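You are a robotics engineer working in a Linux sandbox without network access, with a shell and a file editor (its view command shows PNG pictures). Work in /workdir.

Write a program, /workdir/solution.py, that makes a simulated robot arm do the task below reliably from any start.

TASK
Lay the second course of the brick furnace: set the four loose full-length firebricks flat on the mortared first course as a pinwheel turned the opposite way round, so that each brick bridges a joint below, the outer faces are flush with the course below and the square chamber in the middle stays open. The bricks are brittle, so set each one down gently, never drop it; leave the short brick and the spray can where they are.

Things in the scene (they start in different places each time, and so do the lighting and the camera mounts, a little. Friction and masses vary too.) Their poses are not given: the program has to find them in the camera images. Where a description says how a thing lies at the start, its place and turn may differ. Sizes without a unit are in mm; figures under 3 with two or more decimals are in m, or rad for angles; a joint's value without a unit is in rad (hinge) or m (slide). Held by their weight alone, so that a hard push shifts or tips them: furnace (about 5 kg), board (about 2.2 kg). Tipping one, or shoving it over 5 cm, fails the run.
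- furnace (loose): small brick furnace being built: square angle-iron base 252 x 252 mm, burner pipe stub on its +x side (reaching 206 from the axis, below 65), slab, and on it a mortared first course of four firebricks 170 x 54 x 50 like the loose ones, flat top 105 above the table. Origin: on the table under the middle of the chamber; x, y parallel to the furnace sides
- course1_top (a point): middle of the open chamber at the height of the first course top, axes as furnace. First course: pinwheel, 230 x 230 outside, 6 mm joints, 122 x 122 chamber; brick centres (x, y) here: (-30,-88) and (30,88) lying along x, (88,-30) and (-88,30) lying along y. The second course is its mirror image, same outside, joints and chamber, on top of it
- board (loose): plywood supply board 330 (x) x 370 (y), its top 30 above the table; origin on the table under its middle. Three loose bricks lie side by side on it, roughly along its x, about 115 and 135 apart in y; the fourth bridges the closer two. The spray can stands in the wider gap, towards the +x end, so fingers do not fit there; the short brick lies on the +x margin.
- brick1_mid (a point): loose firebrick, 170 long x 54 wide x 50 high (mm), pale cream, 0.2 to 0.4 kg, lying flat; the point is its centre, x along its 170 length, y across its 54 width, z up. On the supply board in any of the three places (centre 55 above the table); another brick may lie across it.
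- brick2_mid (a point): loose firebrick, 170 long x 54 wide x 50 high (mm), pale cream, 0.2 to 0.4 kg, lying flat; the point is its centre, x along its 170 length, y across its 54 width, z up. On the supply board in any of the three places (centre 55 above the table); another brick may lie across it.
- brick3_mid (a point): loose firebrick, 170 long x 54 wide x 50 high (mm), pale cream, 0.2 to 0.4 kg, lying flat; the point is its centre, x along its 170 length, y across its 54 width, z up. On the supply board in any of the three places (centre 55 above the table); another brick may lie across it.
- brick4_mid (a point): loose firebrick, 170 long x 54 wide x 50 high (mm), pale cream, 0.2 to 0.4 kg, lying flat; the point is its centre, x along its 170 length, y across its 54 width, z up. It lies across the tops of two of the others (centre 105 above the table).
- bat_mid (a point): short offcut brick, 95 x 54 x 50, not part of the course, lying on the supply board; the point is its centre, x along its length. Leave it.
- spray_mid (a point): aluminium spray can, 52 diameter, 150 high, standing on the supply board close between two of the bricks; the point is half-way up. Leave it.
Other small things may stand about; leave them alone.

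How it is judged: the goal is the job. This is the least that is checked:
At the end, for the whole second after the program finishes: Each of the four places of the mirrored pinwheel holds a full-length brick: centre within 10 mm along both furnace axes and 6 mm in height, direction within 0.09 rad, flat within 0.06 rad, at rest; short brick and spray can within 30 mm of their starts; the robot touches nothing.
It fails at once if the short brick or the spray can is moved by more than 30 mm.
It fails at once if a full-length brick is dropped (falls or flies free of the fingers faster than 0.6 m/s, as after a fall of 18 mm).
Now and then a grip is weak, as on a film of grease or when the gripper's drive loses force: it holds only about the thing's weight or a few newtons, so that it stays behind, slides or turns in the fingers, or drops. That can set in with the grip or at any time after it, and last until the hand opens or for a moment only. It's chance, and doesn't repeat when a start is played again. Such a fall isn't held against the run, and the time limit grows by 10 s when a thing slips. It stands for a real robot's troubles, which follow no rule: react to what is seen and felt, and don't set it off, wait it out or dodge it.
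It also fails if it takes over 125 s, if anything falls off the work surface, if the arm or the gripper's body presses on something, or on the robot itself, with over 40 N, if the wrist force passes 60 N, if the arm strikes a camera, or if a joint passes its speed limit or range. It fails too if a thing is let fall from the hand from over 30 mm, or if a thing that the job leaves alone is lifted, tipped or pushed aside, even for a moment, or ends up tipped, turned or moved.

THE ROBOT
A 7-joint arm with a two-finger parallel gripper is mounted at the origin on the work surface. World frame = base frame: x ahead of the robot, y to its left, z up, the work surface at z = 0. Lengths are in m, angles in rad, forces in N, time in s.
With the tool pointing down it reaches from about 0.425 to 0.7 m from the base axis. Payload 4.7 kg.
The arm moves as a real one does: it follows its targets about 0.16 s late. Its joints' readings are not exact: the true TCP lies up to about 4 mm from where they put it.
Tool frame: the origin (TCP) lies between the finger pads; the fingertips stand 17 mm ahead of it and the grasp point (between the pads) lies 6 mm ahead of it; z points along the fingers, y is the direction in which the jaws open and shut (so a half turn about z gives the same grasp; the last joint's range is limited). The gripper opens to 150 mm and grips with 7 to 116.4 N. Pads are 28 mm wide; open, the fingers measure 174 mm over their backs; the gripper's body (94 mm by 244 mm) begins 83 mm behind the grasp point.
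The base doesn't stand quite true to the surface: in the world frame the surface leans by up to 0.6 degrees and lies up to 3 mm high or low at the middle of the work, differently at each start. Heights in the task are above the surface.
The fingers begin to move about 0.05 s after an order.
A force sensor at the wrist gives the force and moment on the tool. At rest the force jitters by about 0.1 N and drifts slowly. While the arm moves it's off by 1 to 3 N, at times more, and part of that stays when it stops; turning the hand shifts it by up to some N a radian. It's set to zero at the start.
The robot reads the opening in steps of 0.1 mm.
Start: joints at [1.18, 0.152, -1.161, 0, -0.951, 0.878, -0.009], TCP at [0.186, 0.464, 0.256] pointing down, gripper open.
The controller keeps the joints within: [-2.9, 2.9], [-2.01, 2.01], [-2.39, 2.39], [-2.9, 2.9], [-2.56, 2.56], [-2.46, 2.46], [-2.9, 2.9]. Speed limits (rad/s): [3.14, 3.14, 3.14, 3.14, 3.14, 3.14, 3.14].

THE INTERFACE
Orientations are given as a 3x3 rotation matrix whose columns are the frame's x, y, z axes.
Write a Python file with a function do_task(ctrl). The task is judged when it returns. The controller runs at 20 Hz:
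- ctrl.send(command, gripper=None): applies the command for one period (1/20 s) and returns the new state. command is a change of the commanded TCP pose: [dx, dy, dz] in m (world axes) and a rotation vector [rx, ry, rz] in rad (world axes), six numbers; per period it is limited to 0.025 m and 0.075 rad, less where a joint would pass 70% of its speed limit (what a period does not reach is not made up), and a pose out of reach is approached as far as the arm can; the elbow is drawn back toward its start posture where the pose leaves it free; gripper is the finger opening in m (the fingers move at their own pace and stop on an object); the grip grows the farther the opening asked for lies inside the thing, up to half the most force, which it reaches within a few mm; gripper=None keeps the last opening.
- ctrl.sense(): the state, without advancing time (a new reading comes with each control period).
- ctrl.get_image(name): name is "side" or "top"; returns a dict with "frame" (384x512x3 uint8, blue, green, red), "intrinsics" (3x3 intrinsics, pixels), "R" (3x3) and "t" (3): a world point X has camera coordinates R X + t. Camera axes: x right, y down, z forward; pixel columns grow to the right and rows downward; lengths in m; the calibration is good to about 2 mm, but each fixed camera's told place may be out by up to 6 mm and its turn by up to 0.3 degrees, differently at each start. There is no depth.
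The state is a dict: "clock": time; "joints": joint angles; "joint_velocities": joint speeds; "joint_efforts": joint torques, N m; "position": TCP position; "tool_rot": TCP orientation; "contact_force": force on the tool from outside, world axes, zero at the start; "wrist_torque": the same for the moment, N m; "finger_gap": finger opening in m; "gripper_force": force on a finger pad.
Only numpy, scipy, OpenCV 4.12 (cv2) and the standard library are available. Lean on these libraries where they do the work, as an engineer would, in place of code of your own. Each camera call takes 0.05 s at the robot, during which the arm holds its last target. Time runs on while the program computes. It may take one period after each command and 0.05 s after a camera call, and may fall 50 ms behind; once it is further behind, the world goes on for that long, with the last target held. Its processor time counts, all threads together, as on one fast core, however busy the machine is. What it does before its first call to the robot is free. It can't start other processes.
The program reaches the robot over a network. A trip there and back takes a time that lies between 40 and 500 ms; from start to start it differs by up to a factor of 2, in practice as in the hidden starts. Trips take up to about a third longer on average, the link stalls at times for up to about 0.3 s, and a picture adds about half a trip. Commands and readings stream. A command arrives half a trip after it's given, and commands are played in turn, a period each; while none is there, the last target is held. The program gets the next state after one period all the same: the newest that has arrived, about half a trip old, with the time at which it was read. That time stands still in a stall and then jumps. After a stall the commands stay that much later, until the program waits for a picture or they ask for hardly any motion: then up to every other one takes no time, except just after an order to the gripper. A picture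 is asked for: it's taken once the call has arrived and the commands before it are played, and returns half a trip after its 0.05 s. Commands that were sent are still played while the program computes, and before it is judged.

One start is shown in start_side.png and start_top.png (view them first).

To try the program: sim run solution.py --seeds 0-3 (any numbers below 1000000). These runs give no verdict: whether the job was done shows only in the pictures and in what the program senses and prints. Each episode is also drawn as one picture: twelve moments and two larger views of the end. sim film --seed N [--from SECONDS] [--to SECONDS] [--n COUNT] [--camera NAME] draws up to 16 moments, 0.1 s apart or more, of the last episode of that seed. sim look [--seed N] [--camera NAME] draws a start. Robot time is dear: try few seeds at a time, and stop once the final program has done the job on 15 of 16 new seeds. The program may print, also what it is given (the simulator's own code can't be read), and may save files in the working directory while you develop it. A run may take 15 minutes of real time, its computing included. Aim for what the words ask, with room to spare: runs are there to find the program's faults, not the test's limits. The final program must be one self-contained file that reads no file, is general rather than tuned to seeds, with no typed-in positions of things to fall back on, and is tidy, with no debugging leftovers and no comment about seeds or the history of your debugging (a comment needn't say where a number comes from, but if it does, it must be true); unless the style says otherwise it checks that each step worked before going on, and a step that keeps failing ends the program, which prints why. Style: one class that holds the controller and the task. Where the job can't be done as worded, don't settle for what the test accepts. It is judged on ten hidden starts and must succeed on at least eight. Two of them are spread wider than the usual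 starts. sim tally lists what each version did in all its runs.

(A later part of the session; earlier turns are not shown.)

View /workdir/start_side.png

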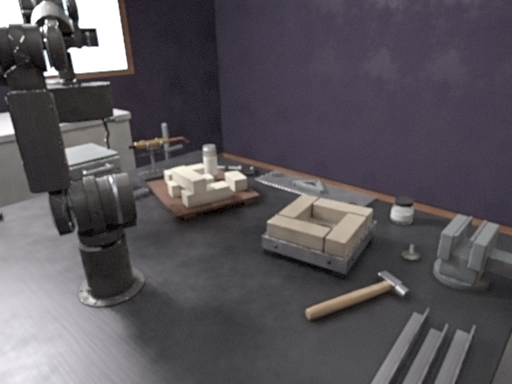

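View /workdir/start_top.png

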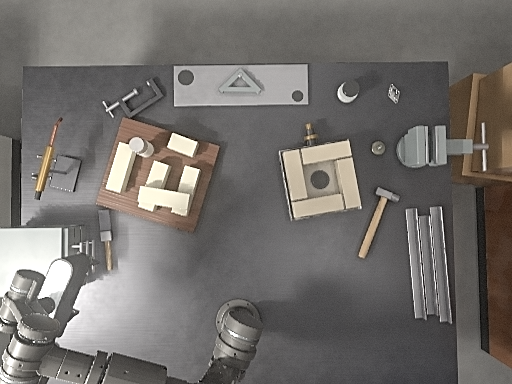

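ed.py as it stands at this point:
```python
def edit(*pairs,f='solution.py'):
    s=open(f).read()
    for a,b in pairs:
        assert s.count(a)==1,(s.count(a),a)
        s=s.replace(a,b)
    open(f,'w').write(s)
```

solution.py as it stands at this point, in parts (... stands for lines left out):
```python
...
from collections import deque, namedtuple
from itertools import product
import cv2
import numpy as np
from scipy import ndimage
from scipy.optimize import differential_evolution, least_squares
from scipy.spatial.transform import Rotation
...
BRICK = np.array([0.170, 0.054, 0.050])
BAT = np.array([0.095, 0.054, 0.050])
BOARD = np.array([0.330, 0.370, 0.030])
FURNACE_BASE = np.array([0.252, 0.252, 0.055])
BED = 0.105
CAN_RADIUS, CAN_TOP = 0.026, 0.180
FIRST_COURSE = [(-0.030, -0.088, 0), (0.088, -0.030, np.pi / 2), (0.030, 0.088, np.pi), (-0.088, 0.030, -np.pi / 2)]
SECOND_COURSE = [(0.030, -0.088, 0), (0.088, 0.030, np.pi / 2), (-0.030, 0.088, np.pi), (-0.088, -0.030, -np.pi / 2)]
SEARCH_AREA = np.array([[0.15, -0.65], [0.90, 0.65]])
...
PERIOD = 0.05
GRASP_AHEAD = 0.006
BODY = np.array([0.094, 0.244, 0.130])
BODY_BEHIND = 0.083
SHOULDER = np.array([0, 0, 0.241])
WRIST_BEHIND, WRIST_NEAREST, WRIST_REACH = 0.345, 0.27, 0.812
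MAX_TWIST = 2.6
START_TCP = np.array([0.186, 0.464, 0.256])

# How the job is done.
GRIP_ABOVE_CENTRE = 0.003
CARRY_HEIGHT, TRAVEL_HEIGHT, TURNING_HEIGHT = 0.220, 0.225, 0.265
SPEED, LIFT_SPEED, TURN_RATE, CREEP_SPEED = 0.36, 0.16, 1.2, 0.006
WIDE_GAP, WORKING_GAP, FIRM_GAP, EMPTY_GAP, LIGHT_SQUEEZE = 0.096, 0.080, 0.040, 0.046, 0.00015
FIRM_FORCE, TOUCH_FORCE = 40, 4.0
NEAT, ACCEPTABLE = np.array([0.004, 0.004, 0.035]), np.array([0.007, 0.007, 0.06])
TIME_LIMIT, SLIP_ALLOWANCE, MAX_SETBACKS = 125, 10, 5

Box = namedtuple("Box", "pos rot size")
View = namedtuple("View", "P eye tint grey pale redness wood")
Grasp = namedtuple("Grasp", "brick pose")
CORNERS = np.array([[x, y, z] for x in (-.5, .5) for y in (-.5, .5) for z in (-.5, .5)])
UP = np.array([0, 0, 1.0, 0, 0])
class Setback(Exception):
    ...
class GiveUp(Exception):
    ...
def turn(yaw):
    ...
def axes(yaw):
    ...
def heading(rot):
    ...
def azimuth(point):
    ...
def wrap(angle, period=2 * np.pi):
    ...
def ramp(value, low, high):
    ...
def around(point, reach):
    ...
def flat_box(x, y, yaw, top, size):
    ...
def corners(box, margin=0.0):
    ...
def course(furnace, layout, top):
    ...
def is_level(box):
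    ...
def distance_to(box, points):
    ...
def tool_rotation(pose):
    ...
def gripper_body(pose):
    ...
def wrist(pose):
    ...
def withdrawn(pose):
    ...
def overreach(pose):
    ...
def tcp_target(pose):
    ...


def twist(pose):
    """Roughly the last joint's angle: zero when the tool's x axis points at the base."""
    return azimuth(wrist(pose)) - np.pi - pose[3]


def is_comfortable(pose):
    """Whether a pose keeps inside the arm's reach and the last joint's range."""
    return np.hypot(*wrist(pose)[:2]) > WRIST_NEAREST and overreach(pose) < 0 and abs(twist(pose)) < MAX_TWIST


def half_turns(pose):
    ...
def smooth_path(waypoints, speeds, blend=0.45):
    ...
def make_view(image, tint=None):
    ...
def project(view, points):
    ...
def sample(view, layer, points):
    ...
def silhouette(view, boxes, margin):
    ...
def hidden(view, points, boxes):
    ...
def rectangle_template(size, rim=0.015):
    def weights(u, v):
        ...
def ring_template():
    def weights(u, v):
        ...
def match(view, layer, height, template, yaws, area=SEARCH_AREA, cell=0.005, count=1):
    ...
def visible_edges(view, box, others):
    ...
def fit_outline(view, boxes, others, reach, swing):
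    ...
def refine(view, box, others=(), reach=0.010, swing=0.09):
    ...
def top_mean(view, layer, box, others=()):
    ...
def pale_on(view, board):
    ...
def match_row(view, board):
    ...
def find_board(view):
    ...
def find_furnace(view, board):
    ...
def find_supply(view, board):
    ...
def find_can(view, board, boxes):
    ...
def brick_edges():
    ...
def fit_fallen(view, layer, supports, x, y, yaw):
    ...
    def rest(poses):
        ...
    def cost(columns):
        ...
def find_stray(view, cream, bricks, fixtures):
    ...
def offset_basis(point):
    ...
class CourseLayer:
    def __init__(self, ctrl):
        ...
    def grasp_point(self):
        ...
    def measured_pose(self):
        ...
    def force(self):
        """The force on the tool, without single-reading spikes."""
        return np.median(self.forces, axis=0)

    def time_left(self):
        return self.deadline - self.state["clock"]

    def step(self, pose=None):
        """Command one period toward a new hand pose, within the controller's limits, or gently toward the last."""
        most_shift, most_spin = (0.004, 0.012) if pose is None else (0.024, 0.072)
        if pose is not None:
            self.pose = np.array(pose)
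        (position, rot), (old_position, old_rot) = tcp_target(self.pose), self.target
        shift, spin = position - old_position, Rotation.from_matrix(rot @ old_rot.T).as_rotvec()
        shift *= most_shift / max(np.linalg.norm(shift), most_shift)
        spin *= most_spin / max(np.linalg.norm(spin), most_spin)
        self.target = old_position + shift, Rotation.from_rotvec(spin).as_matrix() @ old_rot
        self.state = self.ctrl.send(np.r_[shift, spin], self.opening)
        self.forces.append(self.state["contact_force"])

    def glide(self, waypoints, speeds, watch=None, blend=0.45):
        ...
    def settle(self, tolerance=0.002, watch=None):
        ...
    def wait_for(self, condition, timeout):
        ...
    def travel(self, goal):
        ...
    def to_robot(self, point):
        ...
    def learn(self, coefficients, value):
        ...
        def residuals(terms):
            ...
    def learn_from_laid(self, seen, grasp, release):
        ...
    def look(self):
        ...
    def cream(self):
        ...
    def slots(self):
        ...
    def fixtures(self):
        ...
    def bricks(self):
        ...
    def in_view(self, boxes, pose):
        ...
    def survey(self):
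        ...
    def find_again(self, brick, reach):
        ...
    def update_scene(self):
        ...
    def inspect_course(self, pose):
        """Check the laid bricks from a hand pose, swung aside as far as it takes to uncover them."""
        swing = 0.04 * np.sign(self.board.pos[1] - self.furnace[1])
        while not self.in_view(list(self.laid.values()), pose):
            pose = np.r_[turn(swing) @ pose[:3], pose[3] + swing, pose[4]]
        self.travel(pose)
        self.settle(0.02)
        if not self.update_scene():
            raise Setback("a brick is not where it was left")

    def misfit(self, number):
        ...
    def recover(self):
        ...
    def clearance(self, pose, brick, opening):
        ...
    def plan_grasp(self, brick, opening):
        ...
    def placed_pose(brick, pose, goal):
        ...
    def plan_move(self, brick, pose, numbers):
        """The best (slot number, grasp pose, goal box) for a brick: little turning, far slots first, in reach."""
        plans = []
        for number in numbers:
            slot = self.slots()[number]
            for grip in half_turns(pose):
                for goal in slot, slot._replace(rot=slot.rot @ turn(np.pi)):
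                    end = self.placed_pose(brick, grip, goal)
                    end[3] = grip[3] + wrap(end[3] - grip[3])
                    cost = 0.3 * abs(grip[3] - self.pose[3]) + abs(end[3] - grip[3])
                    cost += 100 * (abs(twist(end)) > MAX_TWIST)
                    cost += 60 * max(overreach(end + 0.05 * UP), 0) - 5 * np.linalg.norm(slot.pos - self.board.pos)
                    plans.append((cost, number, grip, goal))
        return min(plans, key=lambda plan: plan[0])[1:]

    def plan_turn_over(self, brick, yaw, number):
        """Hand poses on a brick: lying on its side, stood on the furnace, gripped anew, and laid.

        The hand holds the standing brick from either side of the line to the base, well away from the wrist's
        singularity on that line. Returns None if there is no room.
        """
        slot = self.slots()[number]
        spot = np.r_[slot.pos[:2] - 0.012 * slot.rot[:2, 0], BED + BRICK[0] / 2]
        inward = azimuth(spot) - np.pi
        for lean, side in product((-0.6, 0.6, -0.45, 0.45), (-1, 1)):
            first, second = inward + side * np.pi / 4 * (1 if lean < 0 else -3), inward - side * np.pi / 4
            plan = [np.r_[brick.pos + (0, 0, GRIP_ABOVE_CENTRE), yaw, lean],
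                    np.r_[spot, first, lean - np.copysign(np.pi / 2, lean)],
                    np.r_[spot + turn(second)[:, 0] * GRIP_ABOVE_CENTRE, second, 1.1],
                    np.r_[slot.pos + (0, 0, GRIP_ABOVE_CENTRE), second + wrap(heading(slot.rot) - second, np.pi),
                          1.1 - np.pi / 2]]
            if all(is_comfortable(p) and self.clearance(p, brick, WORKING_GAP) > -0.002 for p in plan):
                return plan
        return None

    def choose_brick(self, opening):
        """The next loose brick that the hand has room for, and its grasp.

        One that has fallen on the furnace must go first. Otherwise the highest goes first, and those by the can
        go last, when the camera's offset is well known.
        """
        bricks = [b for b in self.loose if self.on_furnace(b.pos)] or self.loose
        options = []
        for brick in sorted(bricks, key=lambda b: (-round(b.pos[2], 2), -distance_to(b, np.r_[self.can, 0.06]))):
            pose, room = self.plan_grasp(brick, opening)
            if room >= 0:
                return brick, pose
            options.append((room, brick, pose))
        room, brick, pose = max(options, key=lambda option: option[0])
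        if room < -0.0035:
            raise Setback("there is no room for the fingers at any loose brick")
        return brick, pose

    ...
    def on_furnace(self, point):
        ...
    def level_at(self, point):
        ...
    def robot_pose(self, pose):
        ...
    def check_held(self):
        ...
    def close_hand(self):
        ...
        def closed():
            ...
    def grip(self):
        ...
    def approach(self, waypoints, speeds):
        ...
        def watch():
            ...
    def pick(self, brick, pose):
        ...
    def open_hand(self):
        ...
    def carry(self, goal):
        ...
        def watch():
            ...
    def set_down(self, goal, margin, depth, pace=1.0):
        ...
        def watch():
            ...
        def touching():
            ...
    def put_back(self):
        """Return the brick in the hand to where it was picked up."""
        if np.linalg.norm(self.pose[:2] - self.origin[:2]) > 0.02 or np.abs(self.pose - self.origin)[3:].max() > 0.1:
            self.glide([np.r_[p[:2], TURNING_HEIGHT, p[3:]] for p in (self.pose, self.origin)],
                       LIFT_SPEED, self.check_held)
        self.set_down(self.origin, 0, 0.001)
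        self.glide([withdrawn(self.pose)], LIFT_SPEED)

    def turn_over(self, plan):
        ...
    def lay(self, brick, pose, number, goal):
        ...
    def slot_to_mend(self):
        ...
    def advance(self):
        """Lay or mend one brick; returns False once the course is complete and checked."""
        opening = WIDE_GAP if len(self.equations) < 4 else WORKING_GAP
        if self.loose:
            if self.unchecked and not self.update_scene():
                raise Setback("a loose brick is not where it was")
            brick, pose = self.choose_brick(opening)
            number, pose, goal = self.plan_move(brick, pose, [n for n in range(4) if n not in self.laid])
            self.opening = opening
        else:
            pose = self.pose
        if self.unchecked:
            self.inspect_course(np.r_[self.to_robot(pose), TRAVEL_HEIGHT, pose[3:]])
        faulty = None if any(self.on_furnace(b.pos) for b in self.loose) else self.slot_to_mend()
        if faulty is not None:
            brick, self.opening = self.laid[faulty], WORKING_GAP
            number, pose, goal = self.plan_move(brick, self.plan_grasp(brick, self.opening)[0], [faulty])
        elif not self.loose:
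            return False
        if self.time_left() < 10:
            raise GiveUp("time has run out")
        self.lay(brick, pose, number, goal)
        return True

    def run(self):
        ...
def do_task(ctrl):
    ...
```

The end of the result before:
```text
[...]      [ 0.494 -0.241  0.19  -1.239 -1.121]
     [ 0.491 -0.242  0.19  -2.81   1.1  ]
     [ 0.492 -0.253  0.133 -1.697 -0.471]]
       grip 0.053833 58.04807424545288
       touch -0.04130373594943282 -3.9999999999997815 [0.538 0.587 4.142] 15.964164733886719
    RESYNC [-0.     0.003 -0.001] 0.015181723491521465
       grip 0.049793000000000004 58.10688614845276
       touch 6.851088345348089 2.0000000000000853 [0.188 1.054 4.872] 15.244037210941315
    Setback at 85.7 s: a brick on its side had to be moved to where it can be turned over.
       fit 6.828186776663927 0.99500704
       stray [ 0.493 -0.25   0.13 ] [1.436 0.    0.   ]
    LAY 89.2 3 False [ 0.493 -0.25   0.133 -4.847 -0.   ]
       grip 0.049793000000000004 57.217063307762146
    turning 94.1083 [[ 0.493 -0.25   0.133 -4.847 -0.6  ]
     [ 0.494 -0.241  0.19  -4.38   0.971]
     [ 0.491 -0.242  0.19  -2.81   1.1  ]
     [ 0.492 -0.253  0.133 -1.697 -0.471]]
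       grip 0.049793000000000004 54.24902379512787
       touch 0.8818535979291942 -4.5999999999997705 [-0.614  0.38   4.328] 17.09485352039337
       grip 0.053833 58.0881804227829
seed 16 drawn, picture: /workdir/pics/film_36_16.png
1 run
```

```bash
cd /workdir; python3 - <<'E'
from ed import edit
import re
s=open('solution.py').read()
s='\n'.join(l for l in s.split('\n') if not re.search(r'print\("(   |LAY|RESYNC)',l))
i=s.index("        for lean, side in product");j=s.index("    def choose_brick")
s=s[:i]+'''        plans = []
        for lean, side in product((-0.6, 0.6, -0.45, 0.45), (-1, 1)):
            first, second = inward + side * np.pi / 4 * (1 if lean < 0 else -3), inward - side * np.pi / 4
            last = second + wrap(heading(slot.rot) - second, np.pi)
            plan = [np.r_[brick.pos + (0, 0, GRIP_ABOVE_CENTRE), yaw, lean],
                    np.r_[spot, first, lean - np.copysign(np.pi / 2, lean)],
                    np.r_[spot + turn(second)[:, 0] * GRIP_ABOVE_CENTRE, second, REGRIP_LEAN],
                    np.r_[slot.pos + (0, 0, GRIP_ABOVE_CENTRE), last, REGRIP_LEAN - np.pi / 2]]
            if all(is_reachable(p) and self.clearance(p, brick, WORKING_GAP) > -0.002 for p in plan):
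                plans.append((abs(first - yaw) + abs(last - second) - 10 * abs(lean), plan))
        return min(plans, key=lambda entry: entry[0])[1] if plans else None

'''+s[j:]
s=s.replace("def is_comfortable","def is_reachable").replace("GRIP_ABOVE_CENTRE = 0.003","GRIP_ABOVE_CENTRE, REGRIP_LEAN = 0.003, 1.1")
open('solution.py','w').write(s)
edit(("""        while not self.in_view(list(self.laid.values()), pose):
""","""        while not self.in_view(list(self.laid.values()), pose) and abs(azimuth(pose)) < azimuth(START_TCP):
"""),
("""        if np.linalg.norm(self.pose[:2] - self.origin[:2]) > 0.02 or np.abs(self.pose - self.origin)[3:].max() > 0.1:
            self.glide([np.r_[p[:2], TURNING_HEIGHT, p[3:]] for p in (self.pose, self.origin)],
                       LIFT_SPEED, self.check_held)
        self.set_down(self.origin, 0, 0.001)
""","""        apart = np.abs(self.pose - self.origin)
        if apart[:2].max() > 0.02 or apart[3:].max() > 0.1:
            self.glide([np.r_[p[:2], TURNING_HEIGHT, p[3:]] for p in (self.pose, self.origin)],
                       LIFT_SPEED, self.check_held)
        if apart[2] > 0.025:
            self.settle(0.006, self.check_held)
        self.set_down(self.origin, 0, 0.001, pace=0.7)
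"""),
("""        if self.unchecked:
            self.inspect_course""","""        if self.unchecked:
            self.need_time(4)
            self.inspect_course"""),
("""        if self.time_left() < 10:
            raise GiveUp("time has run out")
""","""        self.need_time(12)
"""),
("""    def step(self, pose=None):""","""    def need_time(self, seconds):
        if self.time_left() < seconds:
            raise GiveUp("time has run out")

    def step(self, pose=None):"""),
("MAX_SETBACKS = 125, 10, 5","MAX_SETBACKS = 125, 10, 6"),
)
E
cat solution.py; awk 'length>120{print FILENAME": "FNR}' solution.py
```

```text
"""Lay the second course of the brick furnace.

The top camera finds everything by fitting boxes to its picture. The offset between camera and robot is
learnt on the way, from where the fingers first touch a brick and from where laid bricks are then seen.
Bricks are gripped through their centre of mass, set down by touch and checked in a new picture.
"""
from collections import deque, namedtuple
from itertools import product

import cv2
import numpy as np
from scipy import ndimage
from scipy.optimize import differential_evolution, least_squares
from scipy.spatial.transform import Rotation

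# The things (m, rad). Courses are (x, y, heading) of their bricks in the furnace's frame.
BRICK = np.array([0.170, 0.054, 0.050])
BAT = np.array([0.095, 0.054, 0.050])
BOARD = np.array([0.330, 0.370, 0.030])
FURNACE_BASE = np.array([0.252, 0.252, 0.055])
BED = 0.105
CAN_RADIUS, CAN_TOP = 0.026, 0.180
FIRST_COURSE = [(-0.030, -0.088, 0), (0.088, -0.030, np.pi / 2), (0.030, 0.088, np.pi), (-0.088, 0.030, -np.pi / 2)]
SECOND_COURSE = [(0.030, -0.088, 0), (0.088, 0.030, np.pi / 2), (-0.030, 0.088, np.pi), (-0.088, -0.030, -np.pi / 2)]
SEARCH_AREA = np.array([[0.15, -0.65], [0.90, 0.65]])

# The robot. A hand pose is (x, y, z, yaw, lean): the grasp point, the heading of the tool's x axis and the
# tool's lean about the jaw axis.
PERIOD = 0.05
GRASP_AHEAD = 0.006
BODY = np.array([0.094, 0.244, 0.130])
BODY_BEHIND = 0.083
SHOULDER = np.array([0, 0, 0.241])
WRIST_BEHIND, WRIST_NEAREST, WRIST_REACH = 0.345, 0.27, 0.812
MAX_TWIST = 2.6
START_TCP = np.array([0.186, 0.464, 0.256])

# How the job is done.
GRIP_ABOVE_CENTRE, REGRIP_LEAN = 0.003, 1.1
CARRY_HEIGHT, TRAVEL_HEIGHT, TURNING_HEIGHT = 0.220, 0.225, 0.265
SPEED, LIFT_SPEED, TURN_RATE, CREEP_SPEED = 0.36, 0.16, 1.2, 0.006
WIDE_GAP, WORKING_GAP, FIRM_GAP, EMPTY_GAP, LIGHT_SQUEEZE = 0.096, 0.080, 0.040, 0.046, 0.00015
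FIRM_FORCE, TOUCH_FORCE = 40, 4.0
NEAT, ACCEPTABLE = np.array([0.004, 0.004, 0.035]), np.array([0.007, 0.007, 0.06])
TIME_LIMIT, SLIP_ALLOWANCE, MAX_SETBACKS = 125, 10, 6

Box = namedtuple("Box", "pos rot size")
View = namedtuple("View", "P eye tint grey pale redness wood")
Grasp = namedtuple("Grasp", "brick pose")
CORNERS = np.array([[x, y, z] for x in (-.5, .5) for y in (-.5, .5) for z in (-.5, .5)])
UP = np.array([0, 0, 1.0, 0, 0])


class Setback(Exception):
    """A step went wrong; the scene has to be looked at afresh."""


class GiveUp(Exception):
    """The job cannot be finished."""


# ---------------------------------------------------------------- geometry

def turn(yaw):
    c, s = np.cos(yaw), np.sin(yaw)
    return np.array([[c, -s, 0], [s, c, 0], [0, 0, 1.0]])


def axes(yaw):
    """Unit vectors along and across a heading."""
    return turn(yaw)[:2, :2].T


def heading(rot):
    return np.arctan2(rot[1, 0], rot[0, 0])


def azimuth(point):
    return np.arctan2(point[1], point[0])


def wrap(angle, period=2 * np.pi):
    return (angle + period / 2) % period - period / 2


def ramp(value, low, high):
    return np.clip((value - low) / (high - low), 0, 1)


def around(point, reach):
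    return np.array([point[:2] - reach, point[:2] + reach])


def flat_box(x, y, yaw, top, size):
    return Box(np.array([x, y, top - size[2] / 2]), turn(yaw), size)


def corners(box, margin=0.0):
    return (CORNERS * (box.size + 2 * margin)) @ box.rot.T + box.pos


def course(furnace, layout, top):
    x, y, yaw = furnace
    return [flat_box(*((u, v) @ axes(yaw) + (x, y)), yaw + a, top, BRICK) for u, v, a in layout]


def is_level(box):
    return box.rot[2, 2] > 0.999


def distance_to(box, points):
    return np.linalg.norm(np.maximum(np.abs((points - box.pos) @ box.rot) - box.size / 2, 0), axis=-1)


def tool_rotation(pose):
    return turn(pose[3]) @ Rotation.from_rotvec([0, pose[4], 0]).as_matrix() @ np.diag([1.0, -1, -1])


def gripper_body(pose):
    rot = tool_rotation(pose)
    return Box(pose[:3] - rot[:, 2] * (BODY_BEHIND + BODY[2] / 2), rot, BODY)


def wrist(pose):
    return pose[:3] - tool_rotation(pose)[:, 2] * WRIST_BEHIND


def withdrawn(pose):
    """The hand pose drawn back along the fingers until they are clear of a brick."""
    return np.r_[pose[:3] - 0.085 * tool_rotation(pose)[:, 2], pose[3:]]


def overreach(pose):
    return np.linalg.norm(wrist(pose) - SHOULDER) - WRIST_REACH


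def tcp_target(pose):
    """TCP position and rotation for a hand pose; where it is out of reach, the hand points outward."""
    a = azimuth(pose)
    outward = np.array([np.sin(a), -np.cos(a), 0]) * max(overreach(pose), 0) / (0.9 * WRIST_BEHIND)
    rot = Rotation.from_rotvec(outward).as_matrix() @ tool_rotation(pose)
    return pose[:3] - GRASP_AHEAD * rot[:, 2], rot


def twist(pose):
    """Roughly the last joint's angle: zero when the tool's x axis points at the base."""
    return azimuth(wrist(pose)) - np.pi - pose[3]


def is_reachable(pose):
    """Whether a pose keeps inside the arm's reach and the last joint's range."""
    return np.hypot(*wrist(pose)[:2]) > WRIST_NEAREST and overreach(pose) < 0 and abs(twist(pose)) < MAX_TWIST


def half_turns(pose):
    """The equivalent hand poses that are within the last joint's range."""
    poses = [np.r_[pose[:3], pose[3] + k * np.pi, pose[4] * (-1) ** k] for k in range(-4, 5)]
    return [p for p in poses if abs(twist(p)) < MAX_TWIST]


def smooth_path(waypoints, speeds, blend=0.45):
    """One hand pose per period through the waypoints, with rounded corners, start and stop."""
    waypoints = np.array(waypoints)
    legs = np.diff(waypoints, axis=0)
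    turning = np.hypot(legs[:, 3], 1.6 * legs[:, 4]) / TURN_RATE
    durations = np.maximum(np.linalg.norm(legs[:, :3], axis=1) / speeds, turning)
    times = np.r_[0, np.cumsum(durations + 1e-6)]
    window = np.hanning(int(blend / PERIOD) + 2)[1:-1]
    ticks = np.arange(2 - len(window), times[-1] / PERIOD + len(window)) * PERIOD
    return np.column_stack([np.convolve(np.interp(ticks, times, w), window / window.sum(), "valid")
                            for w in waypoints.T])


# ---------------------------------------------------------------- vision

def make_view(image, tint=None):
    """Calibration and colour layers of a picture: pale is any firebrick, wood is the board.

    The tint of the light is taken from the mostly grey scene unless it is given.
    """
    frame = image["frame"].astype(np.float32)
    blue, green, red = cv2.split(cv2.GaussianBlur(frame, (0, 0), 0.7))
    level = (blue + green + red) / 3 + 10
    yellowness, redness = (green - blue) / level, (red - green) / level
    tint = tint or (np.median(yellowness[::4, ::4]), np.median(redness[::4, ::4]))
    yellowness, redness = yellowness - tint[0], redness - tint[1]
    brown = ramp(redness - yellowness, 0.005, 0.03)
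    return View(P=image["intrinsics"] @ np.column_stack([image["R"], image["t"]]),
                eye=-image["R"].T @ image["t"], tint=tint,
                grey=cv2.GaussianBlur(cv2.cvtColor(frame, cv2.COLOR_BGR2GRAY), (0, 0), 0.6),
                pale=ramp(yellowness, 0.025, 0.05) * ramp(level, 110, 150) * (1 - brown),
                redness=redness, wood=ramp(redness, 0.025, 0.05) * brown)


def project(view, points):
    uvw = points @ view.P[:, :3].T + view.P[:, 3]
    return uvw[..., :2] / uvw[..., 2:]


def sample(view, layer, points):
    pixels = project(view, points).reshape(-1, 2).T[::-1]
    return ndimage.map_coordinates(layer, pixels, order=1, mode="nearest").reshape(points.shape[:-1])


def silhouette(view, boxes, margin):
    mask = np.zeros_like(view.grey)
    for box in boxes:
        outline = np.round(project(view, corners(box, margin)) * 16).astype(np.int32)
        cv2.fillConvexPoly(mask, cv2.convexHull(outline), 1, shift=4)
    return mask


def hidden(view, points, boxes):
    """Which points have one of the boxes between them and the camera."""
    blocked = np.zeros(len(points), bool)
    for box in boxes:
        origin = (view.eye - box.pos) @ box.rot
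        ray = (points - view.eye) @ box.rot + 1e-12
        a, b = (-box.size / 2 - origin) / ray, (box.size / 2 - origin) / ray
        enter, leave = np.minimum(a, b).max(axis=1), np.maximum(a, b).min(axis=1)
        blocked |= (enter < leave) & (enter < 0.997)
    return blocked


def rectangle_template(size, rim=0.015):
    def weights(u, v):
        outside = np.maximum(np.abs(u) - size[0] / 2, np.abs(v) - size[1] / 2)
        return 1.0 * (outside < 0) - ((outside > 0) & (outside < rim))
    return np.hypot(*size[:2]) / 2 + 1.5 * rim, weights


def ring_template():
    def weights(u, v):
        d = np.maximum(np.abs(u), np.abs(v))
        return 1.0 * ((d > 0.061) & (d < 0.115)) - 3.0 * (d < 0.03) - ((d > 0.115) & (d < 0.14))
    return 0.2, weights


def match(view, layer, height, template, yaws, area=SEARCH_AREA, cell=0.005, count=1):
    """The best few (score, x, y, yaw) of a template laid on the plane z = height."""
    reach, weights = template
    k = int(reach / cell) + 1
    xs, ys = (np.arange(low - k * cell, high + k * cell, cell) for low, high in area.T)
    grid = np.stack(np.meshgrid(xs, ys, [height], indexing="ij"), axis=-1)[:, :, 0]
    plan = sample(view, layer, grid).astype(np.float32)
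    offsets = np.moveaxis(np.mgrid[-k:k + 1, -k:k + 1] * cell, 0, -1)
    scores = []
    for yaw in yaws:
        w = weights(*(offsets @ axis for axis in axes(yaw)))
        w = np.where(w > 0, w / w[w > 0].sum(), -0.35 * w / w[w < 0].sum())
        scores.append(cv2.matchTemplate(plan, w.astype(np.float32), cv2.TM_CCORR))
    scores, found, near = np.array(scores), [], int(0.05 / cell)
    for _ in range(count):
        a, i, j = np.unravel_index(scores.argmax(), scores.shape)
        found.append((scores[a, i, j], xs[i + k], ys[j + k], yaws[a]))
        alike = np.abs(wrap(yaws - yaws[a], np.pi)) < 0.7
        scores[alike, max(i - near, 0):i + near + 1, max(j - near, 0):j + near + 1] = -1
    return found


def visible_edges(view, box, others):
    """Points on the rim of a box's top, the points at the foot of the faces in view, and outward normals."""
    points, normals = [], []
    for axis, count in ((0, 10), (1, 14)):
        span = box.size[1 - axis] / 2 - 0.006
        for normal in np.eye(3)[axis], -np.eye(3)[axis]:
            along = np.outer(np.linspace(-span, span, count), np.eye(3)[1 - axis])
            points.append(along + (normal + (0, 0, 1)) * box.size / 2)
            normals.append(np.tile(normal, (count, 1)))
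    top, normals = np.vstack(points) @ box.rot.T + box.pos, np.vstack(normals) @ box.rot.T
    facing = ((view.eye - top) * normals).sum(axis=1) > 0
    foot = top - np.outer(facing, box.rot[:, 2] * box.size[2])
    foot = np.where(hidden(view, foot, others)[:, None], top, foot)
    return np.array([top, foot, normals])[:, ~hidden(view, top, others)]


def fit_outline(view, boxes, others, reach, swing):
    """The shift (dx, dy, dyaw) of a group of boxes that puts most contrast on their outlines, and that contrast."""
    centre = np.mean([b.pos for b in boxes], axis=0)
    parts = [visible_edges(view, box, [b for b in [*boxes, *others] if b is not box]) for box in boxes]
    top, foot, normals = np.concatenate(parts, axis=1)
    if len(top) < 8:
        return np.zeros(3), 0.0
    edges = np.array([top, foot]) - centre
    x, y, z = np.moveaxis(np.array([edges - 0.0025 * normals, edges + 0.0025 * normals]), -1, 0)
    shift, step = np.zeros(3), np.array([0.0025, 0.0025, 0.03])
    counts = np.ceil(np.array([reach, reach, swing]) / step)
    for _ in range(4):
        grid = np.stack(np.meshgrid(*[np.arange(-n, n + 1) for n in counts]), axis=-1).reshape(-1, 3)
        trials = shift + grid * step
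        dx, dy, dyaw = trials.T[:, :, None, None, None]
        c, s = np.cos(dyaw), np.sin(dyaw)
        probes = np.stack(np.broadcast_arrays(c * x - s * y + dx, s * x + c * y + dy, z), axis=-1) + centre
        level = sample(view, view.grey, probes)
        rise = np.maximum((level[:, 0] - level[:, 1]).max(axis=1), 0)
        contrast = (np.sqrt(rise + 10) - np.sqrt(10)).mean(axis=1)
        shift, step, counts = trials[contrast.argmax()], step / 2.5, (2, 2, 2)
    return shift, contrast.max()


def refine(view, box, others=(), reach=0.010, swing=0.09):
    (dx, dy, dyaw), contrast = fit_outline(view, [box], others, reach, swing)
    return Box(box.pos + (dx, dy, 0), turn(dyaw) @ box.rot, box.size), contrast


def top_mean(view, layer, box, others=()):
    """Mean of a layer over the visible part of a box's top."""
    u, v = np.meshgrid(np.linspace(-.45, .45, 16), np.linspace(-.33, .33, 5))
    points = (np.column_stack([u.ravel(), v.ravel(), np.full(u.size, .5)]) * box.size) @ box.rot.T + box.pos
    points = points[~hidden(view, points, others)]
    return sample(view, layer, points).mean() if len(points) else 0.0


def pale_on(view, board):
    return view.pale * silhouette(view, [board._replace(size=BOARD + (0, 0, 0.1))], 0.02)


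def match_row(view, board):
    """Rough poses of the three bricks that lie side by side along the board."""
    yaws = heading(board.rot) + np.radians(np.arange(-40, 41, 5))
    return match(view, pale_on(view, board), BOARD[2] + BRICK[2], rectangle_template(BRICK), yaws,
                 around(board.pos, 0.22), 0.004, count=3)


def find_board(view):
    """The board. It is nearly square, so the bricks on it tell which side is which."""
    layer, template = np.minimum(view.wood + view.pale, 1), rectangle_template(BOARD + 0.008, 0.025)
    score, *pose = match(view, layer, BOARD[2], template, np.radians(np.arange(-90, 90, 4)), cell=0.008)[0]
    if score < 0.6:
        raise Setback("the supply board is not to be seen")
    boards = []
    for yaw in pose[2], wrap(pose[2] + np.pi / 2, np.pi):
        _, *fit = match(view, layer, BOARD[2], template, yaw + np.radians(np.arange(-6, 7)),
                        around(np.array(pose), 0.04))[0]
        boards.append(flat_box(*fit, BOARD[2], BOARD))
    return max(boards, key=lambda board: sum(fit[0] for fit in match_row(view, board)))


def find_furnace(view, board):
    pale = view.pale * (1 - silhouette(view, [board], 0.02))
    score, *pose = match(view, pale, BED, ring_template(), np.radians(np.arange(-45, 45, 5)))[0]
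    shift, contrast = fit_outline(view, course(pose, FIRST_COURSE, BED), [], 0.012, 0.09)
    if score < 0.5 or contrast < 3:
        raise Setback("the furnace is not to be seen")
    return pose + shift


def find_supply(view, board):
    """The four loose bricks, the bridging one first, and the short brick."""
    area, level = around(board.pos, 0.22), BOARD[2] + BRICK[2]
    pale, yaws = pale_on(view, board), heading(board.rot) + np.radians(np.arange(60, 121, 5))
    _, *pose = match(view, pale, level + BRICK[2], rectangle_template(BRICK), yaws, area, 0.004)[0]
    fits = [refine(view, flat_box(*pose, level + BRICK[2], BRICK), reach=0.025, swing=0.33)]
    for _, *pose in match_row(view, board):
        fits.append(refine(view, flat_box(*pose, level, BRICK), [fits[0][0]], reach=0.014, swing=0.15))
< truncated lines 356-736 >
... - second) - 10 * abs(lean), plan))
        return min(plans, key=lambda entry: entry[0])[1] if plans else None

    def choose_brick(self, opening):
        """The next loose brick that the hand has room for, and its grasp.

        One that has fallen on the furnace must go first. Otherwise the highest goes first, and those by the can
        go last, when the camera's offset is well known.
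        """
        bricks = [b for b in self.loose if self.on_furnace(b.pos)] or self.loose
        options = []
        for brick in sorted(bricks, key=lambda b: (-round(b.pos[2], 2), -distance_to(b, np.r_[self.can, 0.06]))):
            pose, room = self.plan_grasp(brick, opening)
            if room >= 0:
                return brick, pose
            options.append((room, brick, pose))
        room, brick, pose = max(options, key=lambda option: option[0])
        if room < -0.0035:
            raise Setback("there is no room for the fingers at any loose brick")
        return brick, pose

    # ---- handling

    def on_furnace(self, point):
        return np.abs(axes(self.furnace[2]) @ (point[:2] - self.furnace[:2])).max() < 0.14

    def level_at(self, point):
        return np.median(self.bed_levels) if self.bed_levels and self.on_furnace(point) else 0.0

    def robot_pose(self, pose):
        return np.r_[self.to_robot(pose), pose[2] + self.level_at(pose), pose[3:]]

    def check_held(self):
        if self.state["finger_gap"] < EMPTY_GAP:
            self.origin = None
            self.deadline += SLIP_ALLOWANCE
            raise Setback("the brick slipped out of the fingers")

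    def close_hand(self):
        """Close slowly, then grip firmly. Returns a point on the brick's middle plane as it was first felt."""
        history = [self.state]

        def closed():
            history.append(self.state)
            self.opening = max(self.opening - 0.0025, FIRM_GAP)
            return self.state["gripper_force"] > FIRM_FORCE or self.state["finger_gap"] < EMPTY_GAP
        self.wait_for(closed, 2.5)
        self.opening, width = FIRM_GAP, self.state["finger_gap"]
        if not EMPTY_GAP < width < BRICK[1] + 0.003:
            raise Setback(f"the fingers closed to {1000 * width:.0f} mm, which is not a brick's width")
        # The gap at the first touch tells how far off centre the brick lay, the moment tells to which side.
        first = next((i for i, s in enumerate(history) if i > 0 and s["gripper_force"] > 0.05), len(history) - 1)
        pushing = [s for s in history[first:] if s["finger_gap"] > width + 0.001]
        touch, aside = history[first], 0.0
        if pushing:
            before, during = (np.mean([s["wrist_torque"] @ touch["tool_rot"][:, 0] for s in states])
                              for states in (history[:first][-5:], pushing))
            gap = (history[first - 1]["finger_gap"] + touch["finger_gap"]) / 2
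            aside = np.sign(during - before) * (gap - width) / 2
        return (touch["position"] + touch["tool_rot"] @ (0, -aside, GRASP_AHEAD))[:2]

    def grip(self):
        """Close the hand, and try again if the grip is weak. Returns where the brick was first felt."""
        felt = self.close_hand()
        for _ in range(2):
            if self.state["gripper_force"] < FIRM_FORCE:
                print("The grip is weak; gripping again.")
                self.open_hand()
                self.close_hand()
        self.origin = self.measured_pose()
        return felt

    def approach(self, waypoints, speeds):
        """Bring the open hand up to a brick, minding the wrist force."""
        reference = self.force()

        def watch():
            if np.linalg.norm(self.force() - reference) > 12:
                raise Setback("the hand touched something on its way to a brick")
        self.glide(waypoints, speeds, watch, blend=0.6)
        self.settle(0.002, watch)

    def pick(self, brick, pose):
        """Go down on a brick from above and grip it."""
        goal = self.robot_pose(pose)
        self.travel(np.r_[goal[:2], TRAVEL_HEIGHT, goal[3:]])
        self.settle(0.008)
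        self.approach([goal + 0.05 * UP, goal], np.array([LIFT_SPEED, LIFT_SPEED if is_level(brick) else 0.03]))
        felt, across = self.grip(), axes(pose[3])[1]
        if is_level(brick):
            self.learn(across @ offset_basis(brick.pos), across @ (felt - brick.pos[:2]))
        self.loose = [b for b in self.loose if b is not brick]
        self.laid = {number: b for number, b in self.laid.items() if b is not brick}
        # The grip has refined the offset, so the hand's place on the brick is worked out afresh.
        return np.r_[pose[:3] + (self.origin - self.robot_pose(pose))[:3], pose[3:]]

    def open_hand(self):
        """Let go; returns the hand's pose at the last moment that it was closed."""
        self.opening, self.origin = WORKING_GAP, None
        start, width, release = self.state["clock"], self.state["finger_gap"], self.measured_pose()
        while self.state["finger_gap"] < BRICK[1] + 0.006:
            if self.state["finger_gap"] < width + 0.001:
                release = self.measured_pose()
            if self.state["clock"] - start > 3:
                raise GiveUp("the fingers do not open")
            self.step()
        return release

    def carry(self, goal):
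        """Lift the brick and take it over to a pose, passing on the near side of the can."""
        along, across = axes(heading(self.board.rot))
        away = self.pose[:2] - self.can
        veer = 0.012 * np.sign(away @ across) * across * (np.linalg.norm(away) < 0.15)
        start = np.r_[self.pose[:2] + veer, goal[2], self.pose[3], goal[4]]
        path = [self.pose + 0.008 * UP, np.r_[start[:2], min(self.pose[2] + 0.06, goal[2]), self.pose[3:]], start]
        if (start[:2] - self.can) @ across * ((goal[:2] - self.can) @ across) < 0:
            via = self.can - 0.13 * along
            if (start[:2] - via) @ along > 0:
                path.append(np.r_[start[:2] - 0.7 * ((start[:2] - via) @ along) * along, start[2:]])
            share = abs((start[:2] - via) @ across) / abs((start[:2] - goal[:2]) @ across)
            between = start + share * (goal - start)
            if (between[:2] - via) @ along > 0:
                path.append(np.r_[via, between[2:]])
        speeds = np.r_[0.03, LIFT_SPEED, LIFT_SPEED, np.full(len(path) - 2, SPEED)]
        floor = self.pose[2]

        def watch():
            self.check_held()
            if self.state["gripper_force"] < FIRM_FORCE and self.pose[2] < floor + 0.09:
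                raise Setback("the grip weakened on lifting")
        self.glide([*path, goal], speeds, watch, blend=0.55)
        self.settle(0.004, self.check_held)

    def set_down(self, goal, margin, depth, pace=1.0):
        """Lower the brick to `margin` above the goal, creep on until it is felt to rest, and let go.

        At `depth` below the goal the brick must be down, even if a weak grip has hidden the touch.
        Returns the hand's pose as the fingers left the brick.
        """
        reference, width = self.force(), self.state["finger_gap"]

        def watch():
            self.check_held()
            if (self.force() - reference)[2] > 10 and self.grasp_point()[2] > goal[2] + 0.04:
                raise Setback("the brick met something on its way down")
            # Under a light grip, a brick that has slid or turned in the fingers is pushed back without much force.
            if self.pose[2] < goal[2] + 0.012 and self.state["gripper_force"] > FIRM_FORCE:
                self.opening = width - LIGHT_SQUEEZE
        path, speeds = [goal + margin * UP], [0.03]
        if self.pose[2] > goal[2] + 0.02:
            path, speeds = [goal + (margin + 0.008) * UP, *path], [0.07, *speeds]
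        if self.pose[2] > goal[2] + 0.05:
            path, speeds = [np.r_[self.pose[:2], goal[2] + 0.04, goal[3:]], *path], [0.12, *speeds]
        self.glide(path, pace * np.array(speeds), watch)

        def touching():
            return (self.force() - reference)[2] > TOUCH_FORCE and self.grasp_point()[2] < self.pose[2] + 0.012
        while not touching() and self.pose[2] > goal[2] - depth:
            self.step(self.pose - CREEP_SPEED * PERIOD * UP)
        self.wait_for(lambda: touching() or self.grasp_point()[2] < self.pose[2] + 0.001, 1.2)
        rest = self.grasp_point()[2]
        if rest > goal[2] + margin + 0.015:
            raise Setback("the brick came to rest too high")
        self.glide([np.r_[self.pose[:2], rest, self.pose[3:]]], 0.05, blend=0.15)
        for _ in range(4):
            self.step()
        return self.open_hand()

    def put_back(self):
        """Return the brick in the hand to where it was picked up."""
        apart = np.abs(self.pose - self.origin)
        if apart[:2].max() > 0.02 or apart[3:].max() > 0.1:
            self.glide([np.r_[p[:2], TURNING_HEIGHT, p[3:]] for p in (self.pose, self.origin)],
                       LIFT_SPEED, self.check_held)
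        if apart[2] > 0.025:
            self.settle(0.006, self.check_held)
        self.set_down(self.origin, 0, 0.001, pace=0.7)
        self.glide([withdrawn(self.pose)], LIFT_SPEED)

    def turn_over(self, plan):
        """Stand a brick that lies on its side on end, and take it by its other faces. Returns the pose to lay it."""
        lying, standing, regrip, end = (self.robot_pose(pose) for pose in plan)
        self.open_hand()
        self.approach([lying], 0.05)
        self.grip()
        self.carry(np.r_[standing[:2], TURNING_HEIGHT, standing[3], lying[4]])
        self.glide([np.r_[self.pose[:4], standing[4]]], SPEED, self.check_held)
        self.settle(0.004, self.check_held)
        release = self.set_down(standing, 0.008, 0.016)
        regrip[:3] += release[:3] - standing[:3]
        self.opening = WIDE_GAP
        leave, enter = withdrawn(self.pose), withdrawn(regrip)
        upright = [np.r_[pose[:2], BED + BRICK[0] + 0.035, pose[3], 0] for pose in (leave, enter)]
        self.glide([leave, *upright, enter], LIFT_SPEED)
        self.settle(0.006)
        self.approach([regrip], 0.08)
        self.grip()
        self.glide([regrip + 0.008 * UP, np.r_[regrip[:2], TURNING_HEIGHT, regrip[3:]],
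                    np.r_[regrip[:2], TURNING_HEIGHT, regrip[3], end[4]]], np.array([0.03, LIFT_SPEED, SPEED]),
                   self.check_held)
        return end

    def lay(self, brick, pose, number, goal):
        """Move a brick into a slot."""
        in_slot = self.laid.get(number) is brick
        held = self.pick(brick, pose)
        grasp = Grasp(brick, self.origin)
        end = self.robot_pose(self.placed_pose(brick, held, goal))
        end[3] = pose[3] + wrap(end[3] - pose[3])
        on_side = self.state["finger_gap"] < BRICK[1:].mean()
        plan = self.plan_turn_over(brick, pose[3], number) if on_side and is_level(brick) else None
        sure = is_level(brick) and not on_side
        # Coming in a little outward and ahead opens the joints to both neighbours.
        aside = self.slots()[number].rot[:2, :2] @ (1, -1) * (0.005 if sure else 0.011)
        if plan:
            print("A brick lies on its side; turning it over.")
            end, on_side = self.turn_over(plan), False
            self.glide([np.r_[end[:2] + aside, CARRY_HEIGHT, end[3:]]], LIFT_SPEED, self.check_held)
            self.settle(0.004, self.check_held)
        elif in_slot:
            self.glide([self.pose + 0.007 * UP, end + 0.007 * UP], 0.03, self.check_held)
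            self.settle(0.002, self.check_held)
        else:
            self.carry(np.r_[end[:2] + aside, CARRY_HEIGHT + self.level_at(end), end[3:]])
        if not sure:
            release = self.set_down(end, 0.008, 0.016, pace=0.5)
        elif not self.bed_levels:
            release = self.set_down(end, 0.005, 0.014)
        else:
            release = self.set_down(end, 0.0015, 0.010)
        self.glide([np.r_[self.pose[:2], TRAVEL_HEIGHT, self.pose[3:]]], LIFT_SPEED)
        if on_side:
            raise Setback("a brick on its side had to be moved to where it can be turned over")
        if sure and not self.on_furnace(brick.pos):
            self.bed_levels.append(np.clip(release[2] - end[2] + self.level_at(end), -0.008, 0.008))
        self.laid[number], self.unchecked[number] = goal, (grasp, release) if sure else None

    # ---- the job

    def slot_to_mend(self):
        """The worst laid brick that wants setting again, as far as time allows; None if there is none."""
        spare = self.time_left() - 19 * len(self.loose)
        limit = NEAT if spare > 22 else ACCEPTABLE
        ratios = {n: (self.misfit(n) / limit).max() for n in self.laid if n not in self.unchecked}
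        return max(ratios, key=ratios.get) if ratios and max(ratios.values()) > 1 else None

    def advance(self):
        """Lay or mend one brick; returns False once the course is complete and checked."""
        opening = WIDE_GAP if len(self.equations) < 4 else WORKING_GAP
        if self.loose:
            if self.unchecked and not self.update_scene():
                raise Setback("a loose brick is not where it was")
            brick, pose = self.choose_brick(opening)
            number, pose, goal = self.plan_move(brick, pose, [n for n in range(4) if n not in self.laid])
            self.opening = opening
        else:
            pose = self.pose
        if self.unchecked:
            self.need_time(4)
            self.inspect_course(np.r_[self.to_robot(pose), TRAVEL_HEIGHT, pose[3:]])
        faulty = None if any(self.on_furnace(b.pos) for b in self.loose) else self.slot_to_mend()
        if faulty is not None:
            brick, self.opening = self.laid[faulty], WORKING_GAP
            number, pose, goal = self.plan_move(brick, self.plan_grasp(brick, self.opening)[0], [faulty])
        elif not self.loose:
            return False
        self.need_time(12)
        self.lay(brick, pose, number, goal)
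        return True

    def run(self):
        surveyed, upset = False, False
        while True:
            try:
                if not surveyed:
                    self.survey()
                    surveyed = True
                elif upset:
                    self.recover()
                upset = False
                if not self.advance():
                    worst = np.max([self.misfit(n) for n in self.laid], axis=0)
                    print(f"Second course laid: within {1000 * worst[:2].max():.1f} mm and {worst[2]:.3f} rad as seen.")
                    return
            except Setback as setback:
                print(f"Setback at {self.state['clock']:.1f} s: {setback}.")
                upset, self.setbacks = True, self.setbacks + 1
                if self.setbacks > MAX_SETBACKS:
                    raise GiveUp(f"too many setbacks, the last being that {setback}")


def do_task(ctrl):
    try:
        CourseLayer(ctrl).run()
    except GiveUp as reason:
        print(f"Stopped: {reason}.")
solution.py: 675
```

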